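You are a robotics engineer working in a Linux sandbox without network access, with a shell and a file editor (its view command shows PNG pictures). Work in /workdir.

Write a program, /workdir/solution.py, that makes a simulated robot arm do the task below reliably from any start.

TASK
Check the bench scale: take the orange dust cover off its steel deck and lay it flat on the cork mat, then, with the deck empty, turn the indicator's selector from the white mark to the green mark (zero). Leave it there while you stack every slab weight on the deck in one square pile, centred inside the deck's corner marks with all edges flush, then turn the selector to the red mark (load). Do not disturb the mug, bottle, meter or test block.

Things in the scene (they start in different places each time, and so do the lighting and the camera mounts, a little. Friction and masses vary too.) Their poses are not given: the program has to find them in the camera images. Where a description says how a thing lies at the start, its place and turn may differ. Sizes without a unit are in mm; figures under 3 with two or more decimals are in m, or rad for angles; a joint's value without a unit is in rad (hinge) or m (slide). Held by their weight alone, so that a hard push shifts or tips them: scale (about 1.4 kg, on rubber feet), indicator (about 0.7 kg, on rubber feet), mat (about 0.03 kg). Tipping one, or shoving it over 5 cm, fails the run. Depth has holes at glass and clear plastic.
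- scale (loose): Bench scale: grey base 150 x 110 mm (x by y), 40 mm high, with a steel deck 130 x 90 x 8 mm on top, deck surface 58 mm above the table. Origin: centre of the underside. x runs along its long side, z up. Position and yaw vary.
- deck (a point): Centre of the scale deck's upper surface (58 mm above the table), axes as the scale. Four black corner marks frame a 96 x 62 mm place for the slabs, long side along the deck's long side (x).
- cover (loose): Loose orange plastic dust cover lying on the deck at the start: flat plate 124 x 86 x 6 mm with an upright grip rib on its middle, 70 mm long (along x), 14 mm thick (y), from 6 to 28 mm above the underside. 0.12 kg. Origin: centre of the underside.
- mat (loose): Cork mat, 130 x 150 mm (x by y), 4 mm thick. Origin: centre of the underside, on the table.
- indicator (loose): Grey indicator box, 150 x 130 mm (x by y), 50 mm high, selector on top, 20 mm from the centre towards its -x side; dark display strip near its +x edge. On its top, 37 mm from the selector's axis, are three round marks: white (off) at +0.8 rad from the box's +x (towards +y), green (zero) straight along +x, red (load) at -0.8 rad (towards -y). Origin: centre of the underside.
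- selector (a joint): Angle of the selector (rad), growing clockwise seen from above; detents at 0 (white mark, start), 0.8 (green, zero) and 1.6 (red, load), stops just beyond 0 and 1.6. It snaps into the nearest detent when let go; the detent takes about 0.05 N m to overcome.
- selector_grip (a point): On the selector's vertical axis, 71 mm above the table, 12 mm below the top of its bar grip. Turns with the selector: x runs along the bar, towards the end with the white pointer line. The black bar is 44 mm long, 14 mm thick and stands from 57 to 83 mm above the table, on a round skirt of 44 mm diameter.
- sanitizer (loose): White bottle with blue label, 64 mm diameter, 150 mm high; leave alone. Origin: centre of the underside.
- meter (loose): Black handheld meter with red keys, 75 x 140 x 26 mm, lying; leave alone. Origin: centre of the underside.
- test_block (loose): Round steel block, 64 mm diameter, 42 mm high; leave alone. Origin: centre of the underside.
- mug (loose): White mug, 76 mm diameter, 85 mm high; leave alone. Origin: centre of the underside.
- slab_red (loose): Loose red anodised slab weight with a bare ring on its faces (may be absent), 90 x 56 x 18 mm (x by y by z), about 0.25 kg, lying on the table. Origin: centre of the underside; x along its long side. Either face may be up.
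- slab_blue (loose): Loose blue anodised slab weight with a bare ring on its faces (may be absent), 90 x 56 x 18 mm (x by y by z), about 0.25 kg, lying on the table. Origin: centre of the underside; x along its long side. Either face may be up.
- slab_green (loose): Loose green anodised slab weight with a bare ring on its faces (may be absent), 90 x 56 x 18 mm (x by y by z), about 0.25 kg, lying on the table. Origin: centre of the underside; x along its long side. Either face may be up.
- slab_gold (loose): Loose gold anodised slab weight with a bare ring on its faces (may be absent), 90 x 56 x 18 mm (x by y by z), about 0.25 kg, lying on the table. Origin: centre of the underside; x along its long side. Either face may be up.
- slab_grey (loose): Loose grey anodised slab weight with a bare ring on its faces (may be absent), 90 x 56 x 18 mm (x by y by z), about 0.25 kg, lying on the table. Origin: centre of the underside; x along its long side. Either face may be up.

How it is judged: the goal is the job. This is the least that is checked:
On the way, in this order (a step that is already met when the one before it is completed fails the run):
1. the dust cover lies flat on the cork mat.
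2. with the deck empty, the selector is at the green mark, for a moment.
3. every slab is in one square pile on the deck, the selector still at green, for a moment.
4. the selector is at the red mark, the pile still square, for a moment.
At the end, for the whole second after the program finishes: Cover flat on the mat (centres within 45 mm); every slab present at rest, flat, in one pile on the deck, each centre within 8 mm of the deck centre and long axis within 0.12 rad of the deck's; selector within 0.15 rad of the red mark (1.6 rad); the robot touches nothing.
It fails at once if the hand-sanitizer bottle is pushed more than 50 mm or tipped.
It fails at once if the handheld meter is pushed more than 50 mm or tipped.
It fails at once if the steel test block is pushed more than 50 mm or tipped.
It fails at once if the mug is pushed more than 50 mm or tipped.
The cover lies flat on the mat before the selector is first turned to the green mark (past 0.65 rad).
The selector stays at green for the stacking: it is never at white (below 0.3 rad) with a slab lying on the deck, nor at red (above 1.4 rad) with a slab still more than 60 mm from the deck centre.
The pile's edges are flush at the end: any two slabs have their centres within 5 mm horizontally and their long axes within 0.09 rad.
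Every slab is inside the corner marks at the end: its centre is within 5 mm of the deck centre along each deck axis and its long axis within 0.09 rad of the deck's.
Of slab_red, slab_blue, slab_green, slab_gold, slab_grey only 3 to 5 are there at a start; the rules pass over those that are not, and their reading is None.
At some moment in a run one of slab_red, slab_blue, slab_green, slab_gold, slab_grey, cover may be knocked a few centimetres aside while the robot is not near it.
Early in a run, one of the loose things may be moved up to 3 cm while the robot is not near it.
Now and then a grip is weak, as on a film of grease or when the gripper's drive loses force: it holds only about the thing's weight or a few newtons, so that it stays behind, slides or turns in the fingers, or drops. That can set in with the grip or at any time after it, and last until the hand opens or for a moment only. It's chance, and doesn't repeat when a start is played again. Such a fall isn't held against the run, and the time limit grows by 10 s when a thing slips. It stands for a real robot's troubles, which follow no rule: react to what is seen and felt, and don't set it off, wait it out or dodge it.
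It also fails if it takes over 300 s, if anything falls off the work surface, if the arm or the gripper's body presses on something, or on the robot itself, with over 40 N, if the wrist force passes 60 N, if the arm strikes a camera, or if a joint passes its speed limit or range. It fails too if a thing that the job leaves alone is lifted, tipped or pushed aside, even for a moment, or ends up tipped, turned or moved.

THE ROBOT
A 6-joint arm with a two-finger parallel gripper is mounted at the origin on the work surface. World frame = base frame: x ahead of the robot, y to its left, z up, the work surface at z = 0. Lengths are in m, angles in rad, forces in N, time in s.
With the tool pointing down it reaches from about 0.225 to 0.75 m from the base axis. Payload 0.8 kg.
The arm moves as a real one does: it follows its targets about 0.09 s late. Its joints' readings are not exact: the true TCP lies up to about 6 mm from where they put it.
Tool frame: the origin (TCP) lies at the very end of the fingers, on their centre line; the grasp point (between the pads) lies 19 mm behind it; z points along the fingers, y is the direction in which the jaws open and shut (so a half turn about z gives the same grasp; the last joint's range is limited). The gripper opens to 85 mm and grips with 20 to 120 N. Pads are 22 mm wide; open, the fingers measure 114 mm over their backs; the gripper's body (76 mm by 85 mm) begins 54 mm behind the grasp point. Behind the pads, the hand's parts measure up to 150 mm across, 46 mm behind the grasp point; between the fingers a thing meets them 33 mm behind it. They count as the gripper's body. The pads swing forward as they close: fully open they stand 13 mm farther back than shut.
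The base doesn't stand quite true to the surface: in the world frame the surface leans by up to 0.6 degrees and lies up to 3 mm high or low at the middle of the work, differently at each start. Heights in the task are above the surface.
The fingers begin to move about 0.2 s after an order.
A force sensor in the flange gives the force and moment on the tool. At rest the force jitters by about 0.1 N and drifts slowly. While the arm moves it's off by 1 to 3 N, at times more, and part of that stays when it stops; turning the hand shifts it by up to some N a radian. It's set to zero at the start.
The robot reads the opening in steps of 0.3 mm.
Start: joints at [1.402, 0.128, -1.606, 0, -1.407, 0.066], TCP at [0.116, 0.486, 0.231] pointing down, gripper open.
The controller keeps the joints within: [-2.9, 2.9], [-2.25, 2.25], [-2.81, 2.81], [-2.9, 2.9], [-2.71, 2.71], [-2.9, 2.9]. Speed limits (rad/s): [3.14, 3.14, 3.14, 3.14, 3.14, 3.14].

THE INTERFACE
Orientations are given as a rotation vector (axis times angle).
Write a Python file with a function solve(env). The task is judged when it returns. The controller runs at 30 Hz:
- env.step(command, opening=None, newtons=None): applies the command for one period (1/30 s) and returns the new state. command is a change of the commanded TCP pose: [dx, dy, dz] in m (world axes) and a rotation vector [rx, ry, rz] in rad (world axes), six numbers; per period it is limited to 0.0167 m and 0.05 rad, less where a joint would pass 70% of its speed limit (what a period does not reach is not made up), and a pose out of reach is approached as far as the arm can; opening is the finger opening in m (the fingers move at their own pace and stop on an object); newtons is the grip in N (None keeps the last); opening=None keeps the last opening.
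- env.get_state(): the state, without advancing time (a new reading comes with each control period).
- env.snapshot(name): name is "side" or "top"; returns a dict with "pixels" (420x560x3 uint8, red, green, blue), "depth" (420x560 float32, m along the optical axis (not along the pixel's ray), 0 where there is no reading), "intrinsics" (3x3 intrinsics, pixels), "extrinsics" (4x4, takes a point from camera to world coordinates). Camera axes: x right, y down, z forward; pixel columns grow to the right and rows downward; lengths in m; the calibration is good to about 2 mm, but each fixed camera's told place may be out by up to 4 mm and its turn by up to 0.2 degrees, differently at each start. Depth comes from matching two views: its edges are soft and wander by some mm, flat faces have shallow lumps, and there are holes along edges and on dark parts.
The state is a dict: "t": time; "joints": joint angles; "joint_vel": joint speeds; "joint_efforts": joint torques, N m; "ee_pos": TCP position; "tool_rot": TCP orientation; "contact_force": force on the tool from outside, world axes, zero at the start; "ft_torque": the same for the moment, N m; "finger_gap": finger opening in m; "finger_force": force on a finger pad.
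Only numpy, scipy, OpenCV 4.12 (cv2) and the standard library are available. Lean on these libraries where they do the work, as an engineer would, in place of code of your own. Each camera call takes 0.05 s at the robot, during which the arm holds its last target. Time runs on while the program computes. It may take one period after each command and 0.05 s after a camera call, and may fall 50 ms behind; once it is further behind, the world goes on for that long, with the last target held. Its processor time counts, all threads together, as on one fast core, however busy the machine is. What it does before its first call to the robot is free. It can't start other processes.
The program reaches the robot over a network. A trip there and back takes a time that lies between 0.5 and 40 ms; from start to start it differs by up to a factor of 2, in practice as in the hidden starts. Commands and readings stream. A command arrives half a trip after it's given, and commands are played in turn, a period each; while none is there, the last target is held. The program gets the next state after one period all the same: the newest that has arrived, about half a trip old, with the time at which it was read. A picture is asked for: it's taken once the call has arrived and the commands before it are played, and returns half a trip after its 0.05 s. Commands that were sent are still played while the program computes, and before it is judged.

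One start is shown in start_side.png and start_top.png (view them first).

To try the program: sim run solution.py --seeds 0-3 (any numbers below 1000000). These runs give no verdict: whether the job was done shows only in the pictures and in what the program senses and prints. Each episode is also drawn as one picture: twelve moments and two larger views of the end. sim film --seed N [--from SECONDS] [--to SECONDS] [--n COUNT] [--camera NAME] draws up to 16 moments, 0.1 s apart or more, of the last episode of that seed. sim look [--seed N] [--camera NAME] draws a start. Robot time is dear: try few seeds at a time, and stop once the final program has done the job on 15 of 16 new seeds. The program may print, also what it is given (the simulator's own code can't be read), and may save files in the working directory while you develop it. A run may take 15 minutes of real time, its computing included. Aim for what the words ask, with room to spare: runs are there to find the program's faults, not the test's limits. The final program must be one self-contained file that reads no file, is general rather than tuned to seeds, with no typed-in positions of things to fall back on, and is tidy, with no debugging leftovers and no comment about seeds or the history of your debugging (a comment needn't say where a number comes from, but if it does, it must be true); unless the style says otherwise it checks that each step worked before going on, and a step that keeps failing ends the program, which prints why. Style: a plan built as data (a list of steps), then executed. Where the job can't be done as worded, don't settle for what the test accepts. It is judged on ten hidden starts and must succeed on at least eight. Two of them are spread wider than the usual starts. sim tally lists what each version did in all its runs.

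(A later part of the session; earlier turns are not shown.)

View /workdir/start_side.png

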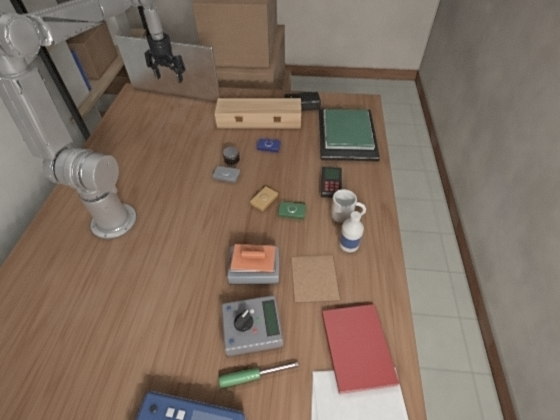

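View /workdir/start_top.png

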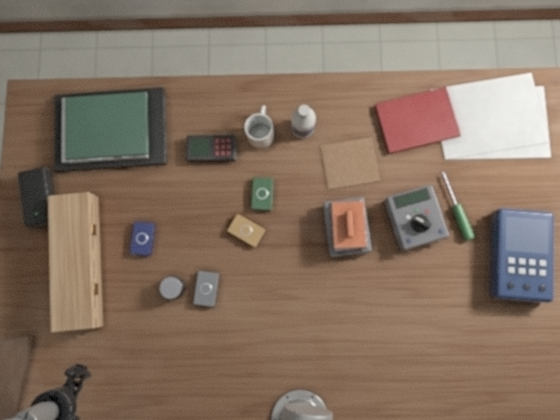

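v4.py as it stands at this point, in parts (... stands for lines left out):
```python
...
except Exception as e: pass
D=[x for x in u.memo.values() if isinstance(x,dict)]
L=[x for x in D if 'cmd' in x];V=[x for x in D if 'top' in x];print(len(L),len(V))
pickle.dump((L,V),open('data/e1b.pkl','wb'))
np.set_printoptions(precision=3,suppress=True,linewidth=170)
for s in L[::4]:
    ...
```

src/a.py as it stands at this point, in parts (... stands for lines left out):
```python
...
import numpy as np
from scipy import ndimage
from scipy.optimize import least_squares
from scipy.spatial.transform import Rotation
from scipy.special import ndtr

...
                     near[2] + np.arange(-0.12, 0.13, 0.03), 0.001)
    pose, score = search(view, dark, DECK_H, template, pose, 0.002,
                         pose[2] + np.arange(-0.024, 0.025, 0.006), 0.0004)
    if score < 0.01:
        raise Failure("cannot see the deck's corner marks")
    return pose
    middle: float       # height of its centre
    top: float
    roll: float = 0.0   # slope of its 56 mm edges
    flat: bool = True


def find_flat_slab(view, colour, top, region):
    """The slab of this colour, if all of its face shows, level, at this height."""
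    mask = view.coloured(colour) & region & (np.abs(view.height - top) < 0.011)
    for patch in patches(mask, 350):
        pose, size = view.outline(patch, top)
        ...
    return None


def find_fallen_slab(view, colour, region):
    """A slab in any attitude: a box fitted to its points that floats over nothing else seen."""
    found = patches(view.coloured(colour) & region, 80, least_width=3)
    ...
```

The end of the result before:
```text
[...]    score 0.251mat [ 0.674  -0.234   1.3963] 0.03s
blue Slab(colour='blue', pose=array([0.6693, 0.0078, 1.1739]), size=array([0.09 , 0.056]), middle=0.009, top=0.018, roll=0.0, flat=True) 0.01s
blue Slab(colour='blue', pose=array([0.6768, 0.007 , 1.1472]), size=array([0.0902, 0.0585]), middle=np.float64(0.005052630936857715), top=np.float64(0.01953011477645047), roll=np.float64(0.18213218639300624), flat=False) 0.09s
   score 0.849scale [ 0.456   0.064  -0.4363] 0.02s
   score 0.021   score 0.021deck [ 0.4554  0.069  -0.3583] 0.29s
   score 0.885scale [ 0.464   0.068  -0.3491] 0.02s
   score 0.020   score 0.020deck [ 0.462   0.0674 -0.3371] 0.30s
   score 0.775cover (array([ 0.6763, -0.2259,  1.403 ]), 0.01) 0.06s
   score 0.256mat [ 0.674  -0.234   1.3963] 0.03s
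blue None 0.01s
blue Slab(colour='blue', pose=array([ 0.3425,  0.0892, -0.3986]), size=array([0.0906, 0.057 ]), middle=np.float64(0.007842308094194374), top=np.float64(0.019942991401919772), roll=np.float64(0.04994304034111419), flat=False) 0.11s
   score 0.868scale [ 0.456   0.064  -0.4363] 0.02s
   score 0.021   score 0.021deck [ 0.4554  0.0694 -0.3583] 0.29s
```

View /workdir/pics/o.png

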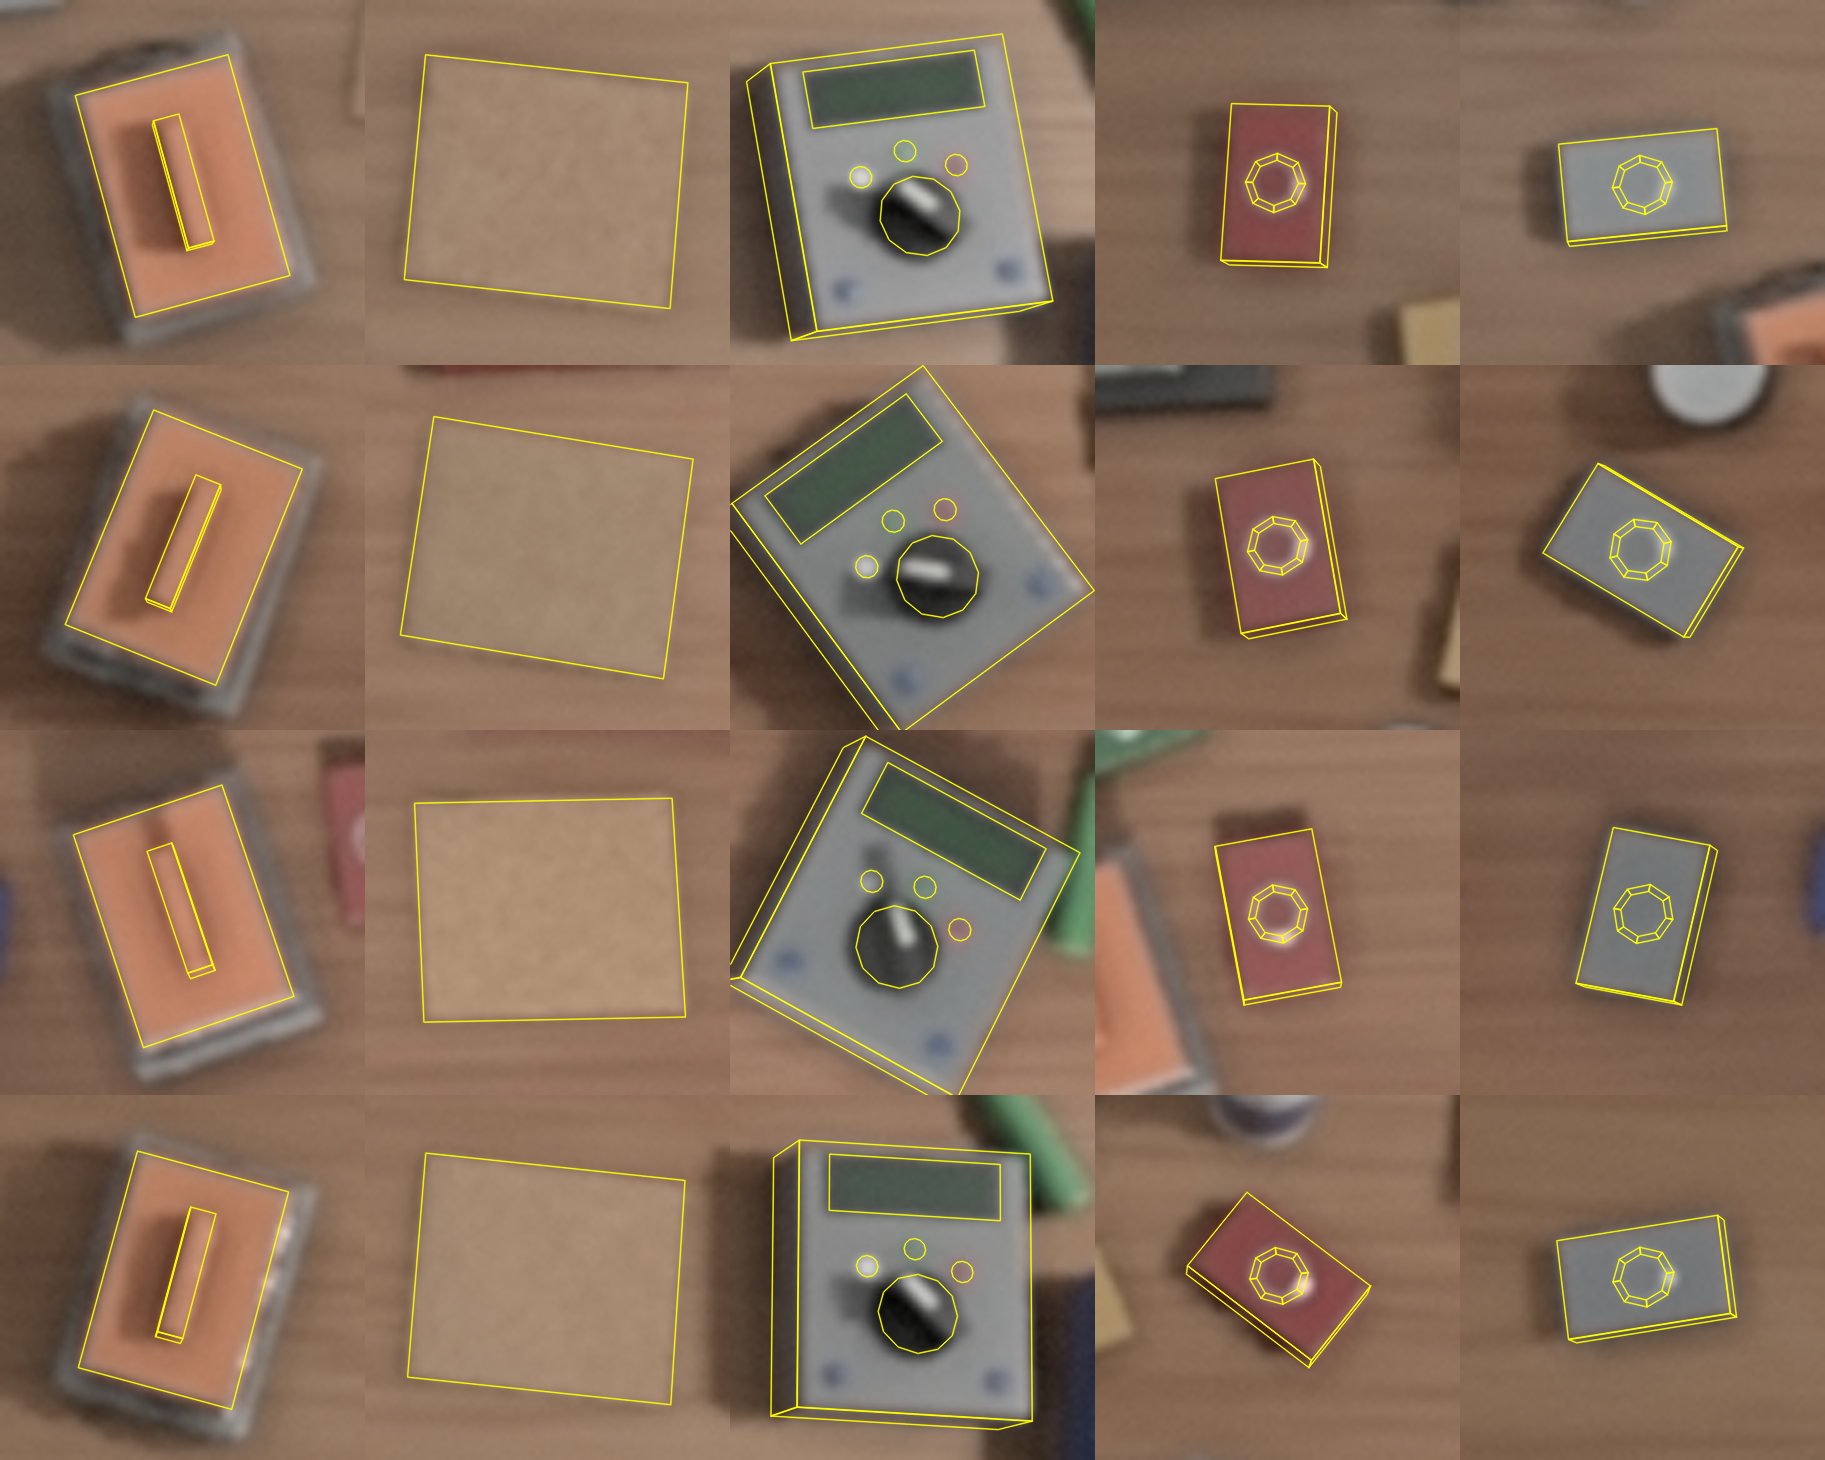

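```bash
cd /workdir; python3 - <<'E'
import pickle,numpy as np
L=pickle.load(open('data/e1b.pkl','rb'))[0]
q=np.array([s['joints'] for s in L]);p=np.array([s['ee_pos'] for s in L])
r=p[:,0]*np.cos(q[:,0])+p[:,1]*np.sin(q[:,0])
A=np.c_[np.ones(len(q)),np.exp(-1j*q[:,1]),np.exp(-1j*(q[:,1]-q[:,2]))];y=r+1j*p[:,2]
c=np.linalg.lstsq(A,y,rcond=None)[0];print(c,abs(A@c-y).std())
for z in(0,.1,.15,.19,.23):print(z,c[0].real+np.sqrt((abs(c[1])+abs(c[2]))**2-(z-c[0].imag)**2))
s=open('src/a.py').read()
a=s.index('def find_flat_slab');b=s.index('def find_fallen_slab')
s=s[:a]+'''def find_flat_slabs(view, top, region):
    """By colour, the slabs whose whole face shows, level, at this height."""
    level = region & (np.abs(view.height - top) < 0.011)
    masks = {colour: view.coloured(colour) & level for colour in SLAB_COLOURS}
    slabs = {}
    for patch in (patch for mask in (*masks.values(), level) for patch in patches(mask, 350)):
        pose, size = view.outline(patch, top)
        if np.any(np.abs(size - SLAB) > 0.017):
            continue
        inner = morph(patch, cv2.MORPH_ERODE, 5) & view.valid
        face = view.points(inner)
        plane = np.linalg.lstsq(at_height(face[:, :2] - pose[:2], 1), face[:, 2], rcond=None)[0]
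        filled = view.sample(patch * 1.0, polygon(pose, grid(0.45, 0.05) * SLAB, top)).mean()
        colour = max(masks, key=lambda name: masks[name][inner].mean())
        if (filled > 0.85 and masks[colour][inner].mean() > 0.5
                and abs(plane[2] - top) < 0.007 and np.hypot(*plane[:2]) < 0.17):
            slabs.setdefault(colour, Slab(colour, pose, SLAB, top - SLAB_H / 2, top))
    return slabs


'''+s[b:]
s=s.replace("from scipy.spatial.transform","from scipy.spatial import KDTree\nfrom scipy.spatial.transform")
s=s.replace("    flat: bool = True\n","    flat: bool = True\n\n    @property\n    def bottom(self):\n        return max(2 * self.middle - self.top, 0)\n")
s=s.replace("if score < 0.01:","if score < 0.007:")
open('src/a.py','w').write(s)
E
cat > src/b.py <<'E'


def pile_top(count):
    return DECK_H + count * SLAB_H


@dataclass
class Layer:
    """A slab in the pile, as last measured while it was the top one."""
    colour: str
    offset: np.ndarray  # from the deck
    side: View
    square: bool


class Bench:
    """What is where, as of the last look."""

    def __init__(self, env):
        self.env = env
        self.top = self.side = None
        self.cover = self.cover_top = self.mat = self.indicator = self.selector = None
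        self.scale = self.deck = self.side_deck = self.clutter = None
        self.deck_empty = False
        self.colours = set()    # of all slabs seen so far
        self.loose = {}         # slabs flat on the table
        self.pile = []          # layers, from the deck up
        self.fallen = []        # slabs that are in neither place
        self.nudges = 0         # corrections made to the top slab

    def look(self):
        top = self.top = View(self.env, "top", 4, self.top)
        self.side = View(self.env, "side", 3, self.side)
        self.cover, self.cover_top = find_cover(top)
        self.mat = find_mat(top, self.mat)
        self.indicator = find_indicator(top, self.indicator)
        self.selector = read_selector(top, self.indicator)
        self._find_scale()
        self._find_slabs()

    def _find_scale(self):
        top, side = self.top, self.side
        self.scale = find_rectangle(top, "scale", (top.height > 0.028) | ~top.valid, SCALE, SCALE_H,
                                    self.cover if self.scale is None else self.scale)
        surface = polygon(self.scale, grid(0.45, 0.03) * DECK, DECK_H)
        covered = (top.height > DECK_H + 0.011) | top.coloured("orange")
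        self.deck_empty = top.sample(covered * 1.0, surface).mean() < 0.02
        if self.deck_empty:
            self.deck = find_deck(top, self.scale)
            self.side_deck = find_deck(side, find_rectangle(
                side, "deck", side.height > DECK_H - 0.008, DECK, DECK_H, self.deck))
            disagreement = relative(self.deck, self.side_deck)[2]
            self.deck[2] = self.side_deck[2] = self.deck[2] + disagreement / 2

    def _find_slabs(self):
        top = self.top
        self.loose = find_flat_slabs(top, SLAB_H, top.in_reach)
        for slab in self.loose.values():
            slab.pose = refine(top, partial(slab_model, top=SLAB_H), slab.pose, SLAB, 0, SLAB_H)
        self.colours |= set(self.loose)
        self.pile = [] if self.deck_empty else self._read_pile()
        off_scale = outside(self.scale, SCALE, top.xy) > 0.006
        missing = self.colours - set(self.loose) - {layer.colour for layer in self.pile}
        if not missing:
            clutter = top.raised & (outside(self.scale, SCALE, top.xy) > 0.015)
            for slab in self.loose.values():
                clutter &= outside(slab.pose, SLAB, top.xy) > 0.012
            self.clutter = morph(top.height * clutter, cv2.MORPH_DILATE, 5)
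        beneath = np.where(off_scale, self.clutter, DECK_H)
        region = top.in_reach & (top.height > beneath + 0.008)
        self.fallen = [slab for colour in sorted(missing)
                       if (slab := find_fallen_slab(top, colour, region))]

    def _read_pile(self):
        """Measure the top slab; check that those beneath it have stayed where they were."""
        if self.deck is None:
            return []
        known = [layer for layer in self.pile if layer.colour not in self.loose]
        region = outside(self.deck, SCALE, self.top.xy) < 0.03
        for count in range(len(known) + 1, 0, -1):
            beneath = known[:count - 1]
            for slab in find_flat_slabs(self.top, pile_top(count), region).values():
                if slab.colour not in [layer.colour for layer in beneath]:
                    return self._recheck(beneath) + [self._measure(slab)]
        layers = self._recheck(known)
        return layers[:sum(np.cumprod([layer.square for layer in layers], dtype=int))]

    def _measure(self, slab):
        """Fit the slab in both cameras, in each against that camera's own idea of the deck."""
        guess = relative(self.deck, slab.pose)
        sights = [(self.top, self.deck), (self.side, self.side_deck)]
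        for used in (sights[:1], sights):
            poses = [compose(deck, guess) for _, deck in used]
            windows = [Window(view, pose, SLAB + 0.016, slab.middle, slab.top)
                       for (view, _), pose in zip(used, poses)]
            guess = compose(guess, best_offset(lambda x: np.concatenate(
                [window.mismatch(slab_model(window.view, compose(pose, x), slab.top))
                 for window, pose in zip(windows, poses)])))
        passed = any(layer.square and layer.colour == slab.colour for layer in self.pile)
        tolerance = STILL_SQUARE if passed or self.nudges >= 2 else SQUARE
        return Layer(slab.colour, guess, self.side, within(guess, tolerance))

    def _recheck(self, layers):
        for level, layer in enumerate(layers):
            layer.square = layer.square and np.hypot(*self._drift(layer, level)) < 0.004
        return layers

    def _drift(self, layer, level):
        """How far a covered slab has moved, by matching its flanks in the side camera."""
        pose, bottom = compose(self.side_deck, layer.offset), pile_top(level)
        faces = box(self.side, pose, SLAB, bottom - 0.004, bottom + 0.010)[:-1]
        u, v = np.meshgrid(np.linspace(-0.08, 1.08, 36), np.linspace(0, 1, 5))
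        points = np.vstack([a + np.outer(u, b - a) + np.outer(v, d - a) for a, b, _, d in faces
                            if abs(np.cross(b - a, d - a) @ (self.side.eye - a)) > 0.0002])
        shifts = grid(0.04, 0.002).reshape(-1, 2)

        def appearance(view, where):
            logs = np.log([view.sample(channel, where) + 10 for channel in cv2.split(view.rgb)])
            return logs - 0.75 * logs.mean(0)

        change = (appearance(self.side, points + at_height(shifts, 0)[:, None])
                  - appearance(layer.side, points[None]))
        return shifts[np.abs(change).mean((0, 2)).argmin()]

    def square_count(self):
        return int(np.cumprod([layer.square for layer in self.pile]).sum())

    def has_moved(self, pose, size):
        """Whether a thing has left its place since the last look. The arm may be in view: it
        can only hide things, whereas a vacated place shows as lower than it was."""
        for name, before in (("top", self.top), ("side", self.side)):
            now = View(self.env, name, 2, before)
            vacated = (now.valid & (now.height < before.height - 0.011)
                       & (outside(pose, size, before.xy) < 0.01) & before.raised)
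            if morph(vacated, cv2.MORPH_OPEN, 4).sum() > 30:
                return True
        return False

    def obstacles(self, pose=None, size=None, top=None):
        """Points on all that stands on the table, but for the box given."""
        points = self.top.points(self.top.raised & morph(self.top.in_reach, cv2.MORPH_DILATE, 31))
        if pose is None:
            return points
        return points[(outside(pose, size, points[:, :2]) > 0.008) | (points[:, 2] > top + 0.01)]

    def free_place(self):
        """The bare patch of table nearest the scale that has room for a slab and the hand."""
        places = self.top.xy[::4, ::4][self.top.table[::4, ::4]]
        radius = np.hypot(*places.T)
        room = KDTree(self.obstacles()[:, :2]).query(places, distance_upper_bound=0.11)[0]
        places = places[(room > 0.11) & (radius > REACH[0] + 0.04) & (radius < REACH[1] - 0.05)
                        & (outside(self.mat, MAT, places) > 0.07)]
        if not len(places):
            raise Failure("no room on the table to put a slab down")
        return np.r_[places[np.hypot(*(places - self.scale[:2]).T).argmin()], self.scale[2]]


# ---------------------------------------------------------------- room for the hand

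def swing(opening):
    """How far the fingertips stand behind the TCP at this opening."""
    return np.interp(opening, [0, 0.030, 0.056, 0.070, 0.085], [0, 0.0004, 0.0041, 0.0076, 0.013])


def hand_gaps(points, pose, tip, opening):
    """Distance from each point to the hand, when that comes straight down to this tip height."""
    finger, widest, tcp = opening / 2 + 0.0145, 0.064 + 0.13 * opening, tip - swing(opening)
    parts = np.array([[0.012, finger, tip],                       # half x, half y, lowest z
                      [0.020, finger + 0.008, tip + 0.030],
                      [0.020, (finger + widest) / 2 + 0.004, tcp + 0.045],
                      [0.020, widest, tcp + 0.056],
                      [0.040, 0.043, tcp + 0.071]])
    local = np.c_[np.abs(to_local(pose, points[:, :2])), points[:, 2]]
    beyond = (local[:, None] - parts) * [1, 1, -1]
    return (np.linalg.norm(np.maximum(beyond, 0), axis=-1) + np.minimum(beyond.max(-1), 0)).min(1)


@dataclass
class Grasp:
    thing: np.ndarray       # pose of the thing
    size: np.ndarray
    bottom: float           # height of its underside
    width: float            # between the pads, once gripped
    hand: np.ndarray        # pose of the hand
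    tip: float              # height of the fingertips, once gripped
    opening: float
    careful_below: float    # tip height under which the hand might meet something
    floor: float | None     # height of a level surface under the fingers to take a touch from
    room: float = np.inf    # least gap between the hand and anything


def plan_grasp(bench, slab):
    """The grip across the slab that leaves most room on either side of the fingers."""
    points = bench.obstacles(slab.pose, slab.size, slab.top)
    points = points[np.hypot(*(points[:, :2] - slab.pose[:2]).T) < 0.12]
    width = slab.size[1]
    tips = [slab.bottom + 0.003] if slab.flat else max(slab.middle, 0.013) + np.array([-0.007, 0])
    options = []
    for along, across, opening, tip in product(np.arange(-0.03, 0.031, 0.01),
                                               np.arange(-0.008, 0.009, 0.004),
                                               np.arange(0.064, FULL_OPEN, 0.005), tips):
        hand = compose(slab.pose, [along, across, 0])
        # Soft depth edges make obstacles look a few mm larger than they are.
        room = min(hand_gaps(points, hand, tip, opening).min(initial=1) + 0.002,
                   (opening - width) / 2 - abs(across))
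        options.append((min(room, 0.014) - 0.12 * abs(along) - 0.05 * abs(across)
                        - 0.3 * tip, room, hand, tip, opening))
    _, room, hand, tip, opening = max(options, key=lambda option: option[0])
    careful_below = max(slab.top, tip)
    while hand_gaps(points, hand, careful_below, opening).min(initial=1) < 0.004:
        careful_below += 0.005
    floor = 0.0 if slab.flat and slab.bottom < SLAB_H else None
    return Grasp(slab.pose, slab.size, slab.bottom, width, hand, tip, opening,
                 careful_below + (0 if slab.flat else 0.008), floor, room)


def plan_push(bench, slab):
    """The shortest straight push with shut fingers that topples a standing slab, or slides a
    leaning or hemmed-in one into the open: (start pose, end pose, tip height), or None."""
    points = bench.obstacles(slab.pose, slab.size, slab.top)
    points = points[np.hypot(*(points[:, :2] - slab.pose[:2]).T) < 0.3]
    # The slab may graze the scale; everything else gets a wide berth.
    berth = np.where(outside(bench.scale, SCALE, points[:, :2]) < 0.012, -0.02, 0.015)
    standing = slab.size.min() < SLAB_H + 0.012
    for length, quarter, jaws in product(np.arange(0.04, 0.19, 0.02), range(4), (0, np.pi / 2)):
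        lane = slab.pose + [0, 0, quarter * np.pi / 2]
        size = np.roll(slab.size, quarter)
        topples = standing and size[0] < size[1]
        tip = slab.top - 0.012 if topples else slab.bottom + 0.007
        fall = [slab.top - slab.bottom if topples else 0, 0]
        goal = compose(lane, [length + fall[0] / 2, 0, 0])
        swept = compose(lane, [(length + size[0] + fall[0]) / 2, 0, 0])
        stops = [compose(lane, [x - size[0] / 2 - 0.014, 0, jaws])
                 for x in np.linspace(-0.016, length, 8)]
        if (all(REACH[0] < np.hypot(*pose[:2]) < REACH[1] for pose in (*stops, goal))
                and np.all(outside(goal, size + fall, points[:, :2]) > 0.012)
                and np.all(outside(swept, np.array([length, size[1]]) + fall, points[:, :2]) > berth)
                and all(hand_gaps(points, pose, tip, 0).min(initial=1) > -0.002 for pose in stops)):
            return stops[0], stops[-1], tip
    return None


# ---------------------------------------------------------------- the robot

class HandEye:
    """Where the robot must go to be at a place on the bench. The horizontal error is a linear
    field, learnt by a Kalman filter from where things land; heights are learnt by touch."""

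    PRIOR = np.diag(np.repeat([0.005, 0.006, 0.006], 2) ** 2)

    def __init__(self, view):
        self.pivot, self.lean = view.pivot, view.lean
        self.error, self.covariance = np.zeros(6), self.PRIOR.copy()
        self.touches = []

    def _basis(self, pose):
        return np.kron(np.r_[1, pose[:2] - self.pivot[:2]], np.eye(2))

    def _unlevel(self, pose, z):
        return self.pivot + self.lean.apply(np.r_[pose[:2], z] - self.pivot)

    def to_robot(self, pose, z):
        """(x, y, z, yaw) in the robot's frame."""
        point = self._unlevel(pose, z) + np.r_[self._basis(pose) @ self.error, 0]
        if self.touches:
            touches = np.array(self.touches)
            weights = (np.sum((touches[:, :2] - pose[:2]) ** 2, 1) + 0.03 ** 2) ** -2
            point[2] += np.average(touches[:, 2], weights=weights)
        return np.r_[point, pose[2]]

    @property
    def height_margin(self):
        return 0.006 if self.touches else 0.012

    def learn_touch(self, pose, z, robot_z):
        self.touches.append(np.r_[pose[:2], robot_z - self._unlevel(pose, z)[2]])

    def learn_grip(self, pose, z, hand):
        """The hand was centred on a fixed thing seen at this pose."""
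        across = heading(hand[3] + np.pi / 2)[None]
        self._update(across @ self._basis(pose),
                     across @ (hand[:2] - self._unlevel(pose, z)[:2]), 0.0015 ** 2)

    def learn_transfer(self, hold, landed, z):
        """The jaws centre a thing across them and keep its offset along them."""
        start = self._unlevel(hold.grasp.thing, hold.grasp.bottom)[:2]
        kept = np.outer(heading(hold.released[3]), heading(hold.gripped[3]))
        miss = self._unlevel(landed, z)[:2] - hold.released[:2] - kept @ (start - hold.gripped[:2])
        self._update(kept @ self._basis(start) - self._basis(landed), miss,
                     0.0006 ** 2 * np.eye(2) + 0.0008 ** 2 * kept @ kept.T)

    def _update(self, model, measured, noise):
        surprise = measured - model @ self.error
        precision = np.linalg.inv(model @ self.covariance @ model.T + noise)
        if surprise @ precision @ surprise > 14:
            # Either the thing slipped or the estimate is wrong: trust neither.
            self.covariance += 0.3 * (self.PRIOR - self.covariance)
            return
        gain = self.covariance @ model.T @ precision
        self.error += gain @ surprise
        self.covariance -= gain @ model @ self.covariance


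def sweep(start, end, shares):
    """Points between two hand poses, on an arc round the base."""
    polar = [np.r_[np.hypot(*pose[:2]), np.arctan2(pose[1], pose[0]), pose[2:]]
             for pose in (start, end)]
    path = polar[0] + np.outer(shares, polar[1] - polar[0])
    return np.c_[path[:, :1] * heading(path[:, 1]), path[:, 2:]]


def wrist_branch(goal, near_yaw):
    """The goal, half-turned if that brings its yaw nearer and suits the last joint's range."""
    bearing = np.arctan2(goal[1], goal[0])
    yaws = bearing + wrap(goal[3] - bearing + np.array([0, np.pi]))
    yaws = yaws[np.abs(yaws - bearing) < WRIST_RANGE]
    return np.r_[goal[:3], yaws[np.abs(yaws - near_yaw).argmin()]]


def with_z(pose, z):
    return np.r_[pose[:2], z, pose[3]]


class Arm:
    """Moves the hand, always pointing down; a hand pose is (x, y, z, yaw) in the robot's frame."""

    def __init__(self, env):
        self.env, self.state = env, env.get_state()
        self.home = self.target = self.pose
        self.newtons = 0        # grip that should be felt; 0 with an empty hand
        self.slipped = False

    @property
    def pose(self):
        x, y, z = self.state["ee_pos"]
        axis = Rotation.from_rotvec(self.state["tool_rot"]).apply([1, 0, 0])
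        bearing = np.arctan2(y, x)
        return np.array([x, y, z, bearing + wrap(np.arctan2(axis[1], axis[0]) - bearing)])

    @property
    def gap(self):
        return self.state["finger_gap"]

    def step(self, target, **fingers):
        change = target - self.target
        self.state = self.env.step(np.r_[change[:3], 0, 0, change[3]], **fingers)
        self.target = target
        if self.newtons:
            self.slipped |= self.state["finger_force"] < self.newtons / 2
            if self.gap < 0.008:
                self.newtons = 0
                raise Failure("it slipped out of the fingers")

    def rest(self, seconds, **fingers):
        """Stand still; returns the force felt meanwhile."""
        forces = []
        for _ in range(max(round(seconds * RATE), 1)):
            self.step(self.target, **fingers)
            forces.append(self.state["contact_force"])
        return np.mean(forces[-4:], 0)

    def move(self, goal, speed=0.4, force_limit=None):
        change = goal - self.target
        distance = np.linalg.norm(change[:3])
        seconds = max(1.6 * distance / speed, 1.6 * abs(change[3]) / 1.3, 2 * np.sqrt(distance))
        count = int(seconds * RATE) + 1
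        unloaded = self.rest(0.15) if force_limit else None
        shares = (1 - np.cos(np.pi * np.arange(1, count + 1) / count)) / 2
        for target in sweep(self.target, goal, shares):
            self.step(target)
            if force_limit and np.linalg.norm(self.state["contact_force"] - unloaded) > force_limit:
                self.step(self.pose)
                raise Failure("the hand met too much resistance")

    def arrive(self, goal, speed=0.4):
        """Move, then take out what is left between the goal and the joints' readings."""
        self.move(goal, speed)
        self.rest(0.25)
        self.target = self.pose
        if np.linalg.norm((goal - self.target)[:3]) > 0.02:
            raise Failure("the place is out of reach")
        self.move(goal, speed)

    def rise(self, z, speed=0.3):
        if z > self.target[2]:
            self.move(with_z(self.target, z), speed)

    def lower(self, lowest, slow_below):
        """Go down until something is felt; returns the height of the touch, or None."""
        forces = [self.rest(0.15)[2]] * 20
        while self.target[2] > lowest:
            speed = CAREFUL_SPEED if self.target[2] > slow_below else TOUCH_SPEED
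            self.step(self.target - [0, 0, speed / RATE, 0])
            forces.append(self.state["contact_force"][2])
            if forces[-1] - min(forces[0] + 1.5, np.median(forces[-20:])) > 3:
                self.step(with_z(self.target, self.pose[2]))
                return self.target[2]
        return None

    def set_fingers(self, opening, newtons=20):
        """Order the fingers and wait until they have stopped."""
        self.newtons = 0
        self.rest(0.3, opening=opening, newtons=newtons)
        for _ in range(15):
            before = self.gap
            self.rest(0.13)
            if abs(self.gap - before) < 0.0005:
                break

    def park(self):
        self.rise(TRAVEL_H)
        self.move(self.home)
        self.rest(0.1)


@dataclass
class Hold:
    """A thing in the hand, with the hand poses at which it was gripped and released."""
    grasp: Grasp
    gripped: np.ndarray
    released: np.ndarray | None = None


class Job:
    """The actions and tests that the plan is made of."""

    def __init__(self, env):
        self.arm, self.bench = Arm(env), Bench(env)
        self.hand_eye = None
        self.last_transfer = None   # (name, hold) of a thing just moved with a sound grip

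    def look(self):
        bench = self.bench
        self.arm.park()
        bench.look()
        self.hand_eye = self.hand_eye or HandEye(bench.top)
        name, hold = self.last_transfer or (None, None)
        self.last_transfer = None
        if name == "cover":
            self.hand_eye.learn_transfer(hold, bench.cover, MAT_H)
        elif bench.pile and name == bench.pile[-1].colour:
            self.hand_eye.learn_transfer(hold, compose(bench.deck, bench.pile[-1].offset),
                                         pile_top(len(bench.pile) - 1))

    # Tests.

    def cover_on_mat(self):
        bench = self.bench
        return (bench.deck is not None and bench.cover_top == MAT_H + COVER_H
                and within(relative(bench.mat, bench.cover), (COVER_TOLERANCE, 0.5)))

    def stacked(self, count=len(SLAB_COLOURS)):
        return self.bench.square_count() >= min(count, max(len(self.bench.colours), 3))

    def selector_at(self, mark):
        return abs(self.bench.selector - MARKS[mark]) < 0.2

    def zeroed(self):
        return self.selector_at("green") or self.selector_at("red") and self.stacked()

    # Actions.

    def move_cover(self):
        bench = self.bench
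        bottom = bench.cover_top - COVER_H
        level = bench.cover_top in (DECK_H + COVER_H, MAT_H + COVER_H)
        grasp = Grasp(bench.cover, COVER, bottom, RIB[1], bench.cover, bench.cover_top + 0.004,
                      0.055, bottom + RIB_TOP + (0 if level else 0.02),
                      bench.cover_top if bottom > SCALE_H and level else None)
        hold = self._pick(grasp)
        self._carry(hold, bench.mat, MAT_H)
        self._put(hold, bench.mat, MAT_H, "cover" if level else None)

    def turn_selector(self, mark):
        arm, bench = self.arm, self.bench
        if self.selector_at("white") and not bench.deck_empty:
            raise Failure("the deck is not empty")
        detent = min(MARKS.values(), key=lambda angle: abs(angle - bench.selector))
        twist = detent - MARKS[mark]
        bar = compose(bench.indicator, np.r_[SELECTOR_AT, MARKS["green"] - detent])
        goal = self.hand_eye.to_robot(bar, BAR_TOP - 0.018)
        goal = wrist_branch(goal, np.arctan2(goal[1], goal[0]) - twist / 2)
        self._hover(with_z(goal, goal[2] + 0.024), 0.044, bench.indicator, INDICATOR)
        if arm.lower(goal[2], goal[2]) is not None:
            raise Failure("the fingers met something above the selector")
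        try:
            self._close_yielding(BAR[1])
            if abs(arm.gap - BAR[1]) > 0.005:
                raise Failure("the fingers missed the selector's bar")
            self.hand_eye.learn_grip(bar, BAR_TOP, arm.pose)
            arm.move(arm.target + [0, 0, 0, twist])
            arm.rest(0.2)
        finally:
            arm.set_fingers(0.044)

    def build_pile(self):
        """Do the one thing that the pile needs next."""
        bench = self.bench
        count, square = len(bench.pile), bench.square_count()
        if bench.fallen:
            self._recover(max(bench.fallen, key=lambda slab: slab.top))
        elif square < count:
            layer, top = bench.pile[-1], pile_top(count)
            slab = Slab(layer.colour, compose(bench.deck, layer.offset), SLAB, top - SLAB_H / 2, top)
            if square == count - 1:
                bench.nudges += 1
                self._stack(slab, plan_grasp(bench, slab), square)
            else:
                self._recover(slab)
        elif bench.loose:
            bench.nudges = 0
            # Slabs beside the scale go first, while the pile is low.
            slabs = sorted(bench.loose.values(),
                           key=lambda slab: outside(bench.deck, SLAB, slab.pose[:2]))
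            for slab in slabs:
                grasp = plan_grasp(bench, slab)
                if grasp.room > 0.002:
                    return self._stack(slab, grasp, square)
            self._recover(slabs[0])
        else:
            raise Failure("a slab is nowhere to be seen")

    def _stack(self, slab, grasp, level):
        bench = self.bench
        hold = self._pick(grasp)
        nudge = within(relative(bench.deck, slab.pose), (0.015, np.pi))
        self._carry(hold, bench.deck, pile_top(level), skim=nudge)
        if not nudge and bench.has_moved(bench.deck, SCALE):
            self._set_aside(hold)
            raise Failure("the pile moved while the slab was on its way")
        self._put(hold, bench.deck, pile_top(level), slab.colour)

    def _recover(self, slab):
        """Get a slab flat on the open table, where it can be picked up properly."""
        print(f"  clearing the {slab.colour} slab")
        grasp = plan_grasp(self.bench, slab)
        awkward = slab.roll > 0.5 or slab.size.min() < SLAB_H + 0.012 or grasp.room <= 0.002
        if awkward and slab.bottom < SCALE_H / 2 and (push := plan_push(self.bench, slab)):
            self._push(slab, *push)
        elif grasp.room > -0.002:
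            self._set_aside(self._pick(grasp, any_width=not slab.flat))
        else:
            raise Failure(f"no room for the fingers at the {slab.colour} slab")

    # Movements.

    def _hover(self, goal, opening, thing, size):
        """Bring the empty hand over a thing and check that it is still there."""
        self.arm.rest(0, opening=opening)
        self.arm.move(with_z(goal, max(goal[2], TRAVEL_H)))
        if self.bench.has_moved(thing, size):
            raise Failure("it moved while the arm was on its way")
        self.arm.arrive(goal, speed=0.25)

    def _pick(self, grasp, any_width=False):
        arm, hand_eye, margin = self.arm, self.hand_eye, self.hand_eye.height_margin

        def tcp_z(tip, opening):
            return hand_eye.to_robot(grasp.hand, tip - swing(opening))[2]

        goal = hand_eye.to_robot(grasp.hand, grasp.bottom)
        goal = wrist_branch(goal, self.bench.scale[2])
        self._hover(with_z(goal, tcp_z(grasp.careful_below + margin, grasp.opening)),
                    grasp.opening, grasp.thing, grasp.size)
        if grasp.floor is None:
            z = tcp_z(grasp.tip, grasp.width)
            touch = arm.lower(z, z)
            if touch is not None:
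                if touch > z + 0.008:
                    raise Failure("the fingers met something on the way down")
                z = touch + swing(grasp.opening) - swing(grasp.width) + 0.001
        else:
            expected = tcp_z(grasp.floor, grasp.opening)
            touch = arm.lower(expected - margin - 0.004, expected + margin - 0.002)
            if touch is None or touch > expected + margin + 0.002:
                raise Failure("the fingers did not come down beside it")
            hand_eye.learn_touch(grasp.hand, grasp.floor - swing(grasp.opening), touch)
            z = tcp_z(grasp.tip, grasp.width)
        arm.move(with_z(arm.target, z), speed=0.1)
        self._grip(grasp, any_width)
        return Hold(grasp, arm.pose)

    def _grip(self, grasp, any_width, newtons=50):
        arm = self.arm
        for _ in range(2):
            arm.set_fingers(0, newtons)
            fits = arm.gap > 0.01 and (any_width or abs(arm.gap - grasp.width) < 0.005)
            if fits and arm.state["finger_force"] > newtons / 2:
                arm.newtons, arm.slipped = newtons, False
                return
            print(f"  poor grip: {arm.state['finger_force']:.0f} N at {arm.gap * 1000:.0f} mm")
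            arm.set_fingers(grasp.opening)
        raise Failure("the fingers got no firm grip")

    def _close_yielding(self, width):
        """Close on a fixed thing, letting the hand give way to the finger that touches first."""
        arm = self.arm
        across = heading(arm.target[3] + np.pi / 2)
        unloaded = arm.rest(0.25)
        for opening in np.arange(arm.gap - 0.008, width - 0.006, -0.0004):
            push = (arm.state["contact_force"] - unloaded)[:2] @ across
            give = np.clip((push - np.clip(push, -1, 1)) * 0.0001, -0.0003, 0.0003)
            arm.step(arm.target + np.r_[give * across, 0, 0], opening=opening, newtons=20)
        arm.set_fingers(0)

    def _hand_for(self, hold, place, bottom):
        """The hand pose that sets the held thing down at this place and height."""
        start = self.hand_eye.to_robot(hold.grasp.thing, hold.grasp.bottom)
        along = (hold.gripped - start)[:2] @ heading(hold.gripped[3])
        goal = wrist_branch(self.hand_eye.to_robot(place, bottom), hold.gripped[3])
        return goal + np.r_[along * heading(goal[3]), hold.gripped[2] - start[2], 0]

    def _carry(self, hold, place, bottom, skim=False):
        """Take the thing over a place, high enough to clear all even if it turns in the fingers."""
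        arm, grasp = self.arm, hold.grasp
        goal = self._hand_for(hold, place, bottom)
        z = goal[2] + 0.005
        if not skim:
            points = self.bench.obstacles(grasp.thing, grasp.size, grasp.careful_below)
            path = KDTree(sweep(arm.target, goal, np.linspace(0, 1, 30))[:, :2])
            beneath = path.query(points[:, :2], distance_upper_bound=0.085)[0] < 0.085
            highest = points[beneath, 2].max(initial=bottom)
            z = self.hand_eye.to_robot(place, min(highest + 0.04, TRAVEL_H))[2]
            z = max(z, goal[2] + 0.03, hold.gripped[2] + 0.03)
        arm.rise(z, speed=0.2)
        arm.arrive(with_z(goal, arm.target[2]), speed=0.3)

    def _put(self, hold, place, bottom, name=None):
        arm, margin = self.arm, self.hand_eye.height_margin
        goal = self._hand_for(hold, place, bottom)
        if arm.target[2] > goal[2] + 0.055:
            arm.arrive(with_z(goal, goal[2] + 0.045), speed=0.2)
        touch = arm.lower(goal[2] - 0.03, goal[2] + margin - 0.002)
        arm.rest(0.15)
        hold.released = arm.pose
        sound = touch is not None and abs(touch - goal[2]) < margin and not arm.slipped
        if sound:
            self.last_transfer = (name, hold)
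        elif name:
            print(f"  {name}: may have shifted in the fingers")
        arm.set_fingers(min(arm.gap + 0.024, FULL_OPEN) if sound else FULL_OPEN)

    def _set_aside(self, hold):
        place = self.bench.free_place()
        self._carry(hold, place, 0)
        self._put(hold, place, 0)

    def _push(self, slab, start, end, tip):
        arm = self.arm
        start = wrist_branch(self.hand_eye.to_robot(start, tip), self.bench.scale[2])
        self._hover(with_z(start, start[2] - tip + max(slab.top, DECK_H) + 0.01), 0,
                    slab.pose, slab.size)
        touch = arm.lower(start[2], start[2])
        if touch is not None and touch > start[2] + 0.005:
            raise Failure("the fingers met something on the way down")
        start[2] = start[2] if touch is None else touch + 0.003
        arm.rise(start[2])
        end = self.hand_eye.to_robot(end, tip)
        try:
            arm.move(np.r_[end[:2], start[2:]], speed=0.04, force_limit=12)
        finally:
            back = start - arm.target
            arm.move(arm.target + back * 0.008 / max(np.linalg.norm(back), 0.008))


# ---------------------------------------------------------------- the plan

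@dataclass
class Step:
    name: str
    action: Callable[[], None]
    done: Callable[[], bool]
    tries: int


def build_plan(job):
    return [
        Step("lay the cover on the mat", job.move_cover, job.cover_on_mat, 6),
        Step("turn the selector to green", partial(job.turn_selector, "green"), job.zeroed, 5),
        *(Step(f"stack slab {count}", job.build_pile, partial(job.stacked, count), 9)
          for count in range(1, len(SLAB_COLOURS) + 1)),
        Step("turn the selector to red", partial(job.turn_selector, "red"),
             partial(job.selector_at, "red"), 5),
    ]


def look(job, tries=3):
    for left in reversed(range(tries)):
        try:
            return job.look()
        except Failure:
            if not left:
                raise


def execute(job, plan):
    reason = None
    look(job)
    while step := next((step for step in plan if not step.done()), None):
        if not step.tries:
            raise Failure(f"could not {step.name}: {reason}")
        step.tries -= 1
        print(f"{job.arm.state['t']:5.1f} s: {step.name}")
        try:
            step.action()
            reason = "the result did not pass its check"
        except Failure as failure:
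            reason = str(failure)
            print(f"  {reason}")
            if job.arm.newtons:
                raise
        look(job)


def solve(env):
    job = Job(env)
    try:
        execute(job, build_plan(job))
    except Failure as failure:
        print(f"Stopped: {failure}.")
        return
    print("Done. Offsets from the deck (mm, mm, mrad):", "; ".join(
        "{} {:.1f} {:.1f} {:.0f}".format(layer.colour, *layer.offset * 1000)
        for layer in job.bench.pile))
E
cat > src/dev.py <<'E'

import pickle, os
np.set_printoptions(precision=1,suppress=True,linewidth=170)
_solve,_look,_lower=solve,Job.look,Arm.lower
class Rec:
    def __init__(s,env): s.env=env;s.L=[];s.shots=[];s.n=0;s.dir=None
    def get_state(s): return s.env.get_state()
    def step(s,c,**k):
        r=s.env.step(c,**k);s.L.append(r);return r
    def snapshot(s,n):
        r=s.env.snapshot(n);s.shots.append((n,r))
        if not s.dir: s.dir='data/r%d'%(r['extrinsics'][0,3]*1e7);os.makedirs(s.dir,exist_ok=True);[os.remove(s.dir+'/'+f) for f in os.listdir(s.dir)];print(s.dir)
        return r
def dlook(j):
    try:_look(j)
    finally:
        e=j.arm.env;pickle.dump(e.shots,open('%s/%02d.pkl'%(e.dir,e.n),'wb'));e.n+=1;e.shots=[]
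    b=j.bench
    print('      #%d'%(e.n-1),'cov',relative(b.mat,b.cover)[:2]*1e3,'sel %.2f'%b.selector,list(b.loose),' '.join(f"{l.colour}{l.offset*1e3}{'' if l.square else '!'}" for l in b.pile),[(s.colour,s.pose*1e3,s.size*1e3,round(s.middle*1e3),round(s.top*1e3),round(s.roll*57)) for s in b.fallen],'e',j.hand_eye.error*1e3)
Job.look=dlook
_pick=Job._pick
def dpick(j,g,**k):
    print('      pick',g.thing*1e3,'off',relative(g.thing,g.hand)[:2]*1e3,'open %.0f room %.1f'%(g.opening*1e3,g.room*1e3),end=' ')
    try: return _pick(j,g,**k)
    finally: print('touch',np.array([t[2] for t in j.hand_eye.touches[-1:]])*1e3)
Job._pick=dpick
def solve(env):
    e=Rec(env)
    try:_solve(e)
    finally: pickle.dump(e.L,open(e.dir+'/log','wb'))
E
cat > mk <<'E'
cat src/a.py src/b.py > solution.py; cat solution.py src/dev.py > dev.py
E
sh mk; time sim run dev.py --seeds 1-2
```

```text
[-6.71550496e-06-0.05540121j -1.29654474e-05+0.3645305j
  1.00485633e-04+0.45847254j] 0.0003429641496771896
0 0.8211295283160048
0.1 0.8081915827057767
0.15 0.7969527366554966
0.19 0.785558222430553
0.23 0.7719260374206801
seed 1: ran (118.23 s, 9.17 s of it while the program computed)
  peaks (forces smoothed over 0.04 s; joint_speed as a share of its limit): {'wrist_N': 5.32, 'joint_speed': 0.44}
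  printed:
    data/r3154309
          #0 cov [-355.3 -131. ] sel -0.06 ['red', 'gold', 'green', 'blue', 'grey']  [] e [0. 0. 0. 0. 0. 0.]
      0.1 s: lay the cover on the mat
          pick [526.1 141.4 311. ] off [0. 0.] open 55 room inf touch [1.4]
          #1 cov [ 6.7 33.2] sel -0.06 ['red', 'gold', 'green', 'blue', 'grey']  [] e [0. 0. 0. 0. 0. 0.]
     21.2 s: lay the cover on the mat
          pick [  663.8  -200.7 -1558.1] off [0. 0.] open 55 room inf touch [1.4]
          #2 cov [-11.4 -29.6] sel -0.06 ['red', 'gold', 'green', 'grey', 'blue']  [] e [  1.2 -12.    0.5  -5.1  -0.4   3.7]
     41.0 s: lay the cover on the mat
          pick [ 641.7 -219.5    5.4] off [0. 0.] open 55 room inf touch [1.4]
          #3 cov [-2.9 42.9] sel -0.06 ['red', 'gold', 'green', 'blue', 'grey']  [] e [  1.1 -12.   -0.1  -5.1  -1.6   3.7]
     59.6 s: lay the cover on the mat
          pick [ 654.2 -191.     3.2] off [0. 0.] open 55 room inf touch [1.4]
          #4 cov [ -7.5 -38.7] sel -0.06 ['red', 'gold', 'green', 'blue', 'grey']  [] e [  0.9 -12.   -0.1  -5.   -2.5   3.4]
     78.1 s: lay the cover on the mat
          pick [ 657.  -233.1    6.9] off [0. 0.] open 55 room inf touch [1.4]
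          #5 cov [-8.5 42. ] sel -0.06 ['red', 'gold', 'green', 'grey', 'blue']  [] e [  1.1 -11.9  -0.   -4.8  -2.    3.6]
     96.5 s: lay the cover on the mat
          pick [ 660.3 -195.3   79.6] off [0. 0.] open 55 room inf touch [1.4]
      cover: may have shifted in the fingers
          #6 cov [ 21.8 -41.6] sel -0.06 ['red', 'gold', 'green', 'blue', 'grey']  [] e [  1.1 -11.9  -0.   -4.8  -2.    3.6]
    Stopped: could not lay the cover on the mat: the result did not pass its check.
seed 2: stopped at 300.01 s: out of time (300.01 s, 15.05 s of it while the program computed)
  peaks (forces smoothed over 0.04 s; joint_speed as a share of its limit): {'wrist_N': 19.52, 'joint_speed': 0.41}
  printed:
    data/r3105399
          #0 cov [210.7  40.2] sel -0.02 ['red', 'gold', 'green', 'grey']  [] e [0. 0. 0. 0. 0. 0.]
      0.1 s: lay the cover on the mat
          pick [ 518.9  -19.9 -248.5] off [0. 0.] open 55 room inf touch [-1.4]
          #1 cov [11.7 -6.3] sel -0.02 ['red', 'gold', 'green', 'grey']  [] e [-5.5 -1.8 -1.5 -0.5  1.   0.8]
     21.9 s: turn the selector to green
          #2 cov [11.8 -6.3] sel 0.86 ['red', 'gold', 'green', 'grey']  [] e [-5.7 -1.7 -1.3 -0.7  1.   0.2]
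     40.6 s: stack slab 1
          pick [  688.1    91.8 -1142.9] off [-30.  -0.] open 84 room 14.0 touch [-2.3]
          #3 cov [43.2 24.9] sel 0.86 ['red', 'green', 'grey'] gold[ 2.5  1.7 17.3]! [] e [-5.4 -3.4 -0.7 -2.4  2.6 -3.8]
     60.5 s: lay the cover on the mat
          pick [ 519.5 -192.1 1563.4] off [0. 0.] open 55 room inf touch [-2.3]
          #4 cov [-3.6 -1.2] sel 0.86 ['red', 'green', 'grey'] gold[ 2.5  1.7 17.4]! [] e [-5.5 -3.4 -0.7 -2.1  3.1 -3.8]
     78.4 s: stack slab 1
          pick [ 521.2  -21.  -280.4] off [ 0. -0.] open 64 room 1.6 touch [-2.3]
          #5 cov [-3.7 -1.2] sel 0.86 ['red', 'green', 'grey'] gold[-0.4  0.2  1.1] [] e [-5.5 -3.6 -0.8 -1.9  3.2 -3.9]
     91.2 s: stack slab 2
          pick [716.2 -43.5 923.1] off [0. 0.] open 84 room 14.0 touch [-2.6]
          #6 cov [-3.6 -1.2] sel 0.86 ['green', 'grey'] gold[-0.4  0.2  1.1] red[ -2.4   1.  -45.9]! [] e [-4.1 -3.6 -4.3 -4.7  6.5 -3.2]
    111.0 s: stack slab 2
          pick [ 516.3  -20.3 -343.7] off [ 0. -0.] open 84 room 14.0 touch [-2.6]
          #7 cov [-3.7 -1.2] sel 0.86 ['green', 'grey'] gold[-0.4  0.2  1.1] red[0.9 0.3 6.7] [] e [-4.1 -3.7 -4.3 -4.6  6.5 -3.3]
    123.7 s: stack slab 3
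          pick [ 601.9  212.9 -683.2] off [-30.   0.] open 69 room 6.4 touch [-2.1]
          #8 cov [-3.6 -1.2] sel 0.86 ['grey'] gold[-0.4  0.2  1.1] red[0.9 0.3 6.7] [('green', array([ 520. ,  -22.3, -278.3]), array([90.3, 59. ]), 98, 115, 14)] e [-4.1 -3.7 -4.3 -4.6  6.5 -3.3]
    142.4 s: stack slab 3
      clearing the green slab
          pick [ 520.   -22.3 -278.3] off [ 0. -0.] open 84 room 12.5 touch [-2.1]
          #9 cov [-3.6 -1.2] sel 0.86 ['grey'] gold[-0.4  0.2  1.6] [('green', array([ 574.9,  147.4, -121.1]), array([91.7, 60.5]), 23, 43, 9)] e [-4.1 -3.7 -4.3 -4.6  6.5 -3.3]
    160.2 s: stack slab 2
      clearing the green slab
          pick [ 574.9  147.4 -121.1] off [0. 0.] open 84 room 11.8 touch [-2.1]
          #10 cov [-3.7 -1.2] sel 0.86 ['red', 'green', 'grey'] gold[-0.5  0.2  0.7] [] e [-4.1 -3.7 -4.3 -4.6  6.5 -3.3]
    180.6 s: stack slab 2
          pick [ 568.9  144.1 -221. ] off [0. 0.] open 84 room 14.0 touch [-1.9]
          #11 cov [-3.7 -1.2] sel 0.86 ['green', 'grey'] gold[-0.5  0.2  0.7] red[  0.7   0.2 -40.9]! [] e [-4.  -3.7 -3.4 -4.6  7.7 -2.9]
    198.9 s: stack slab 2
          pick [ 519.   -22.  -338.7] off [ 0. -0.] open 84 room 14.0 touch [-1.9]
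          #12 cov [-3.7 -1.2] sel 0.86 ['green', 'grey'] gold[-0.5  0.2  0.7] red[  0.7   0.2 -23.9] [] e [-4.  -3.7 -3.4 -4.6  7.7 -2.9]
    211.4 s: stack slab 3
          pick [ 340.9   61.5 -382.7] off [0. 0.] open 84 room 14.0 touch [-1.1]
          #13 cov [-3.7 -1.2] sel 0.86 ['grey'] gold[-0.5  0.2  0.7] red[  0.7   0.2 -23.9] [('green', array([ 520.7,  -21. , -336.7]), array([90.3, 57.3]), 100, 112, 4)] e [-4.  -3.7 -3.4 -4.6  7.7 -2.9]
    229.7 s: stack slab 3
      clearing the green slab
          pick [ 520.7  -21.  -336.7] off [ 0. -0.] open 84 room 13.3 touch [-1.1]
          #14 cov [-3.7 -1.2] sel 0.86 ['green', 'grey'] gold[-0.5  0.2  0.7] red[  0.8   2.  -20.4] [] e [-4.  -3.7 -3.4 -4.6  7.7 -2.9]
    248.4 s: stack slab 3
          pick [ 566.8  144.7 -363.7] off [0. 0.] open 84 room 14.0 touch [-1.9]
          #15 cov [-3.7 -1.2] sel 0.86 ['grey'] gold[-0.5  0.2  0.7] red[  0.8   2.  -20.4] [('green', array([ 521.1,  -22.2, -282.9]), array([90.1, 58.4]), 98, 112, 10)] e [-4.  -3.7 -3.4 -4.6  7.7 -2.9]
    266.9 s: stack slab 3
      clearing the green slab
          pick [ 521.1  -22.2 -282.9] off [ 0. -0.] open 84 room 12.8 touch [-1.9]
          #16 cov [-3.6 -1.2] sel 0.86 ['grey'] gold[-0.4  0.2  1.2] [('green', array([ 575.4,  148.7, -227.9]), array([91.7, 60.9]), 23, 44, 11)] e [-4.  -3.7 -3.4 -4.6  7.7 -2.9]
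    284.4 s: stack slab 2
      clearing the green slab
          pick [ 575.4  148.7 -227.9] off [30.  0.] open 84 room 11.5 touch [-1.9]
seed 1 drawn, picture: /workdir/pics/film_7_1.png
seed 2 drawn, picture: /workdir/pics/film_7_2.png
2 run

real	4m1.959s
user	0m0.022s
sys	0m0.005s
```

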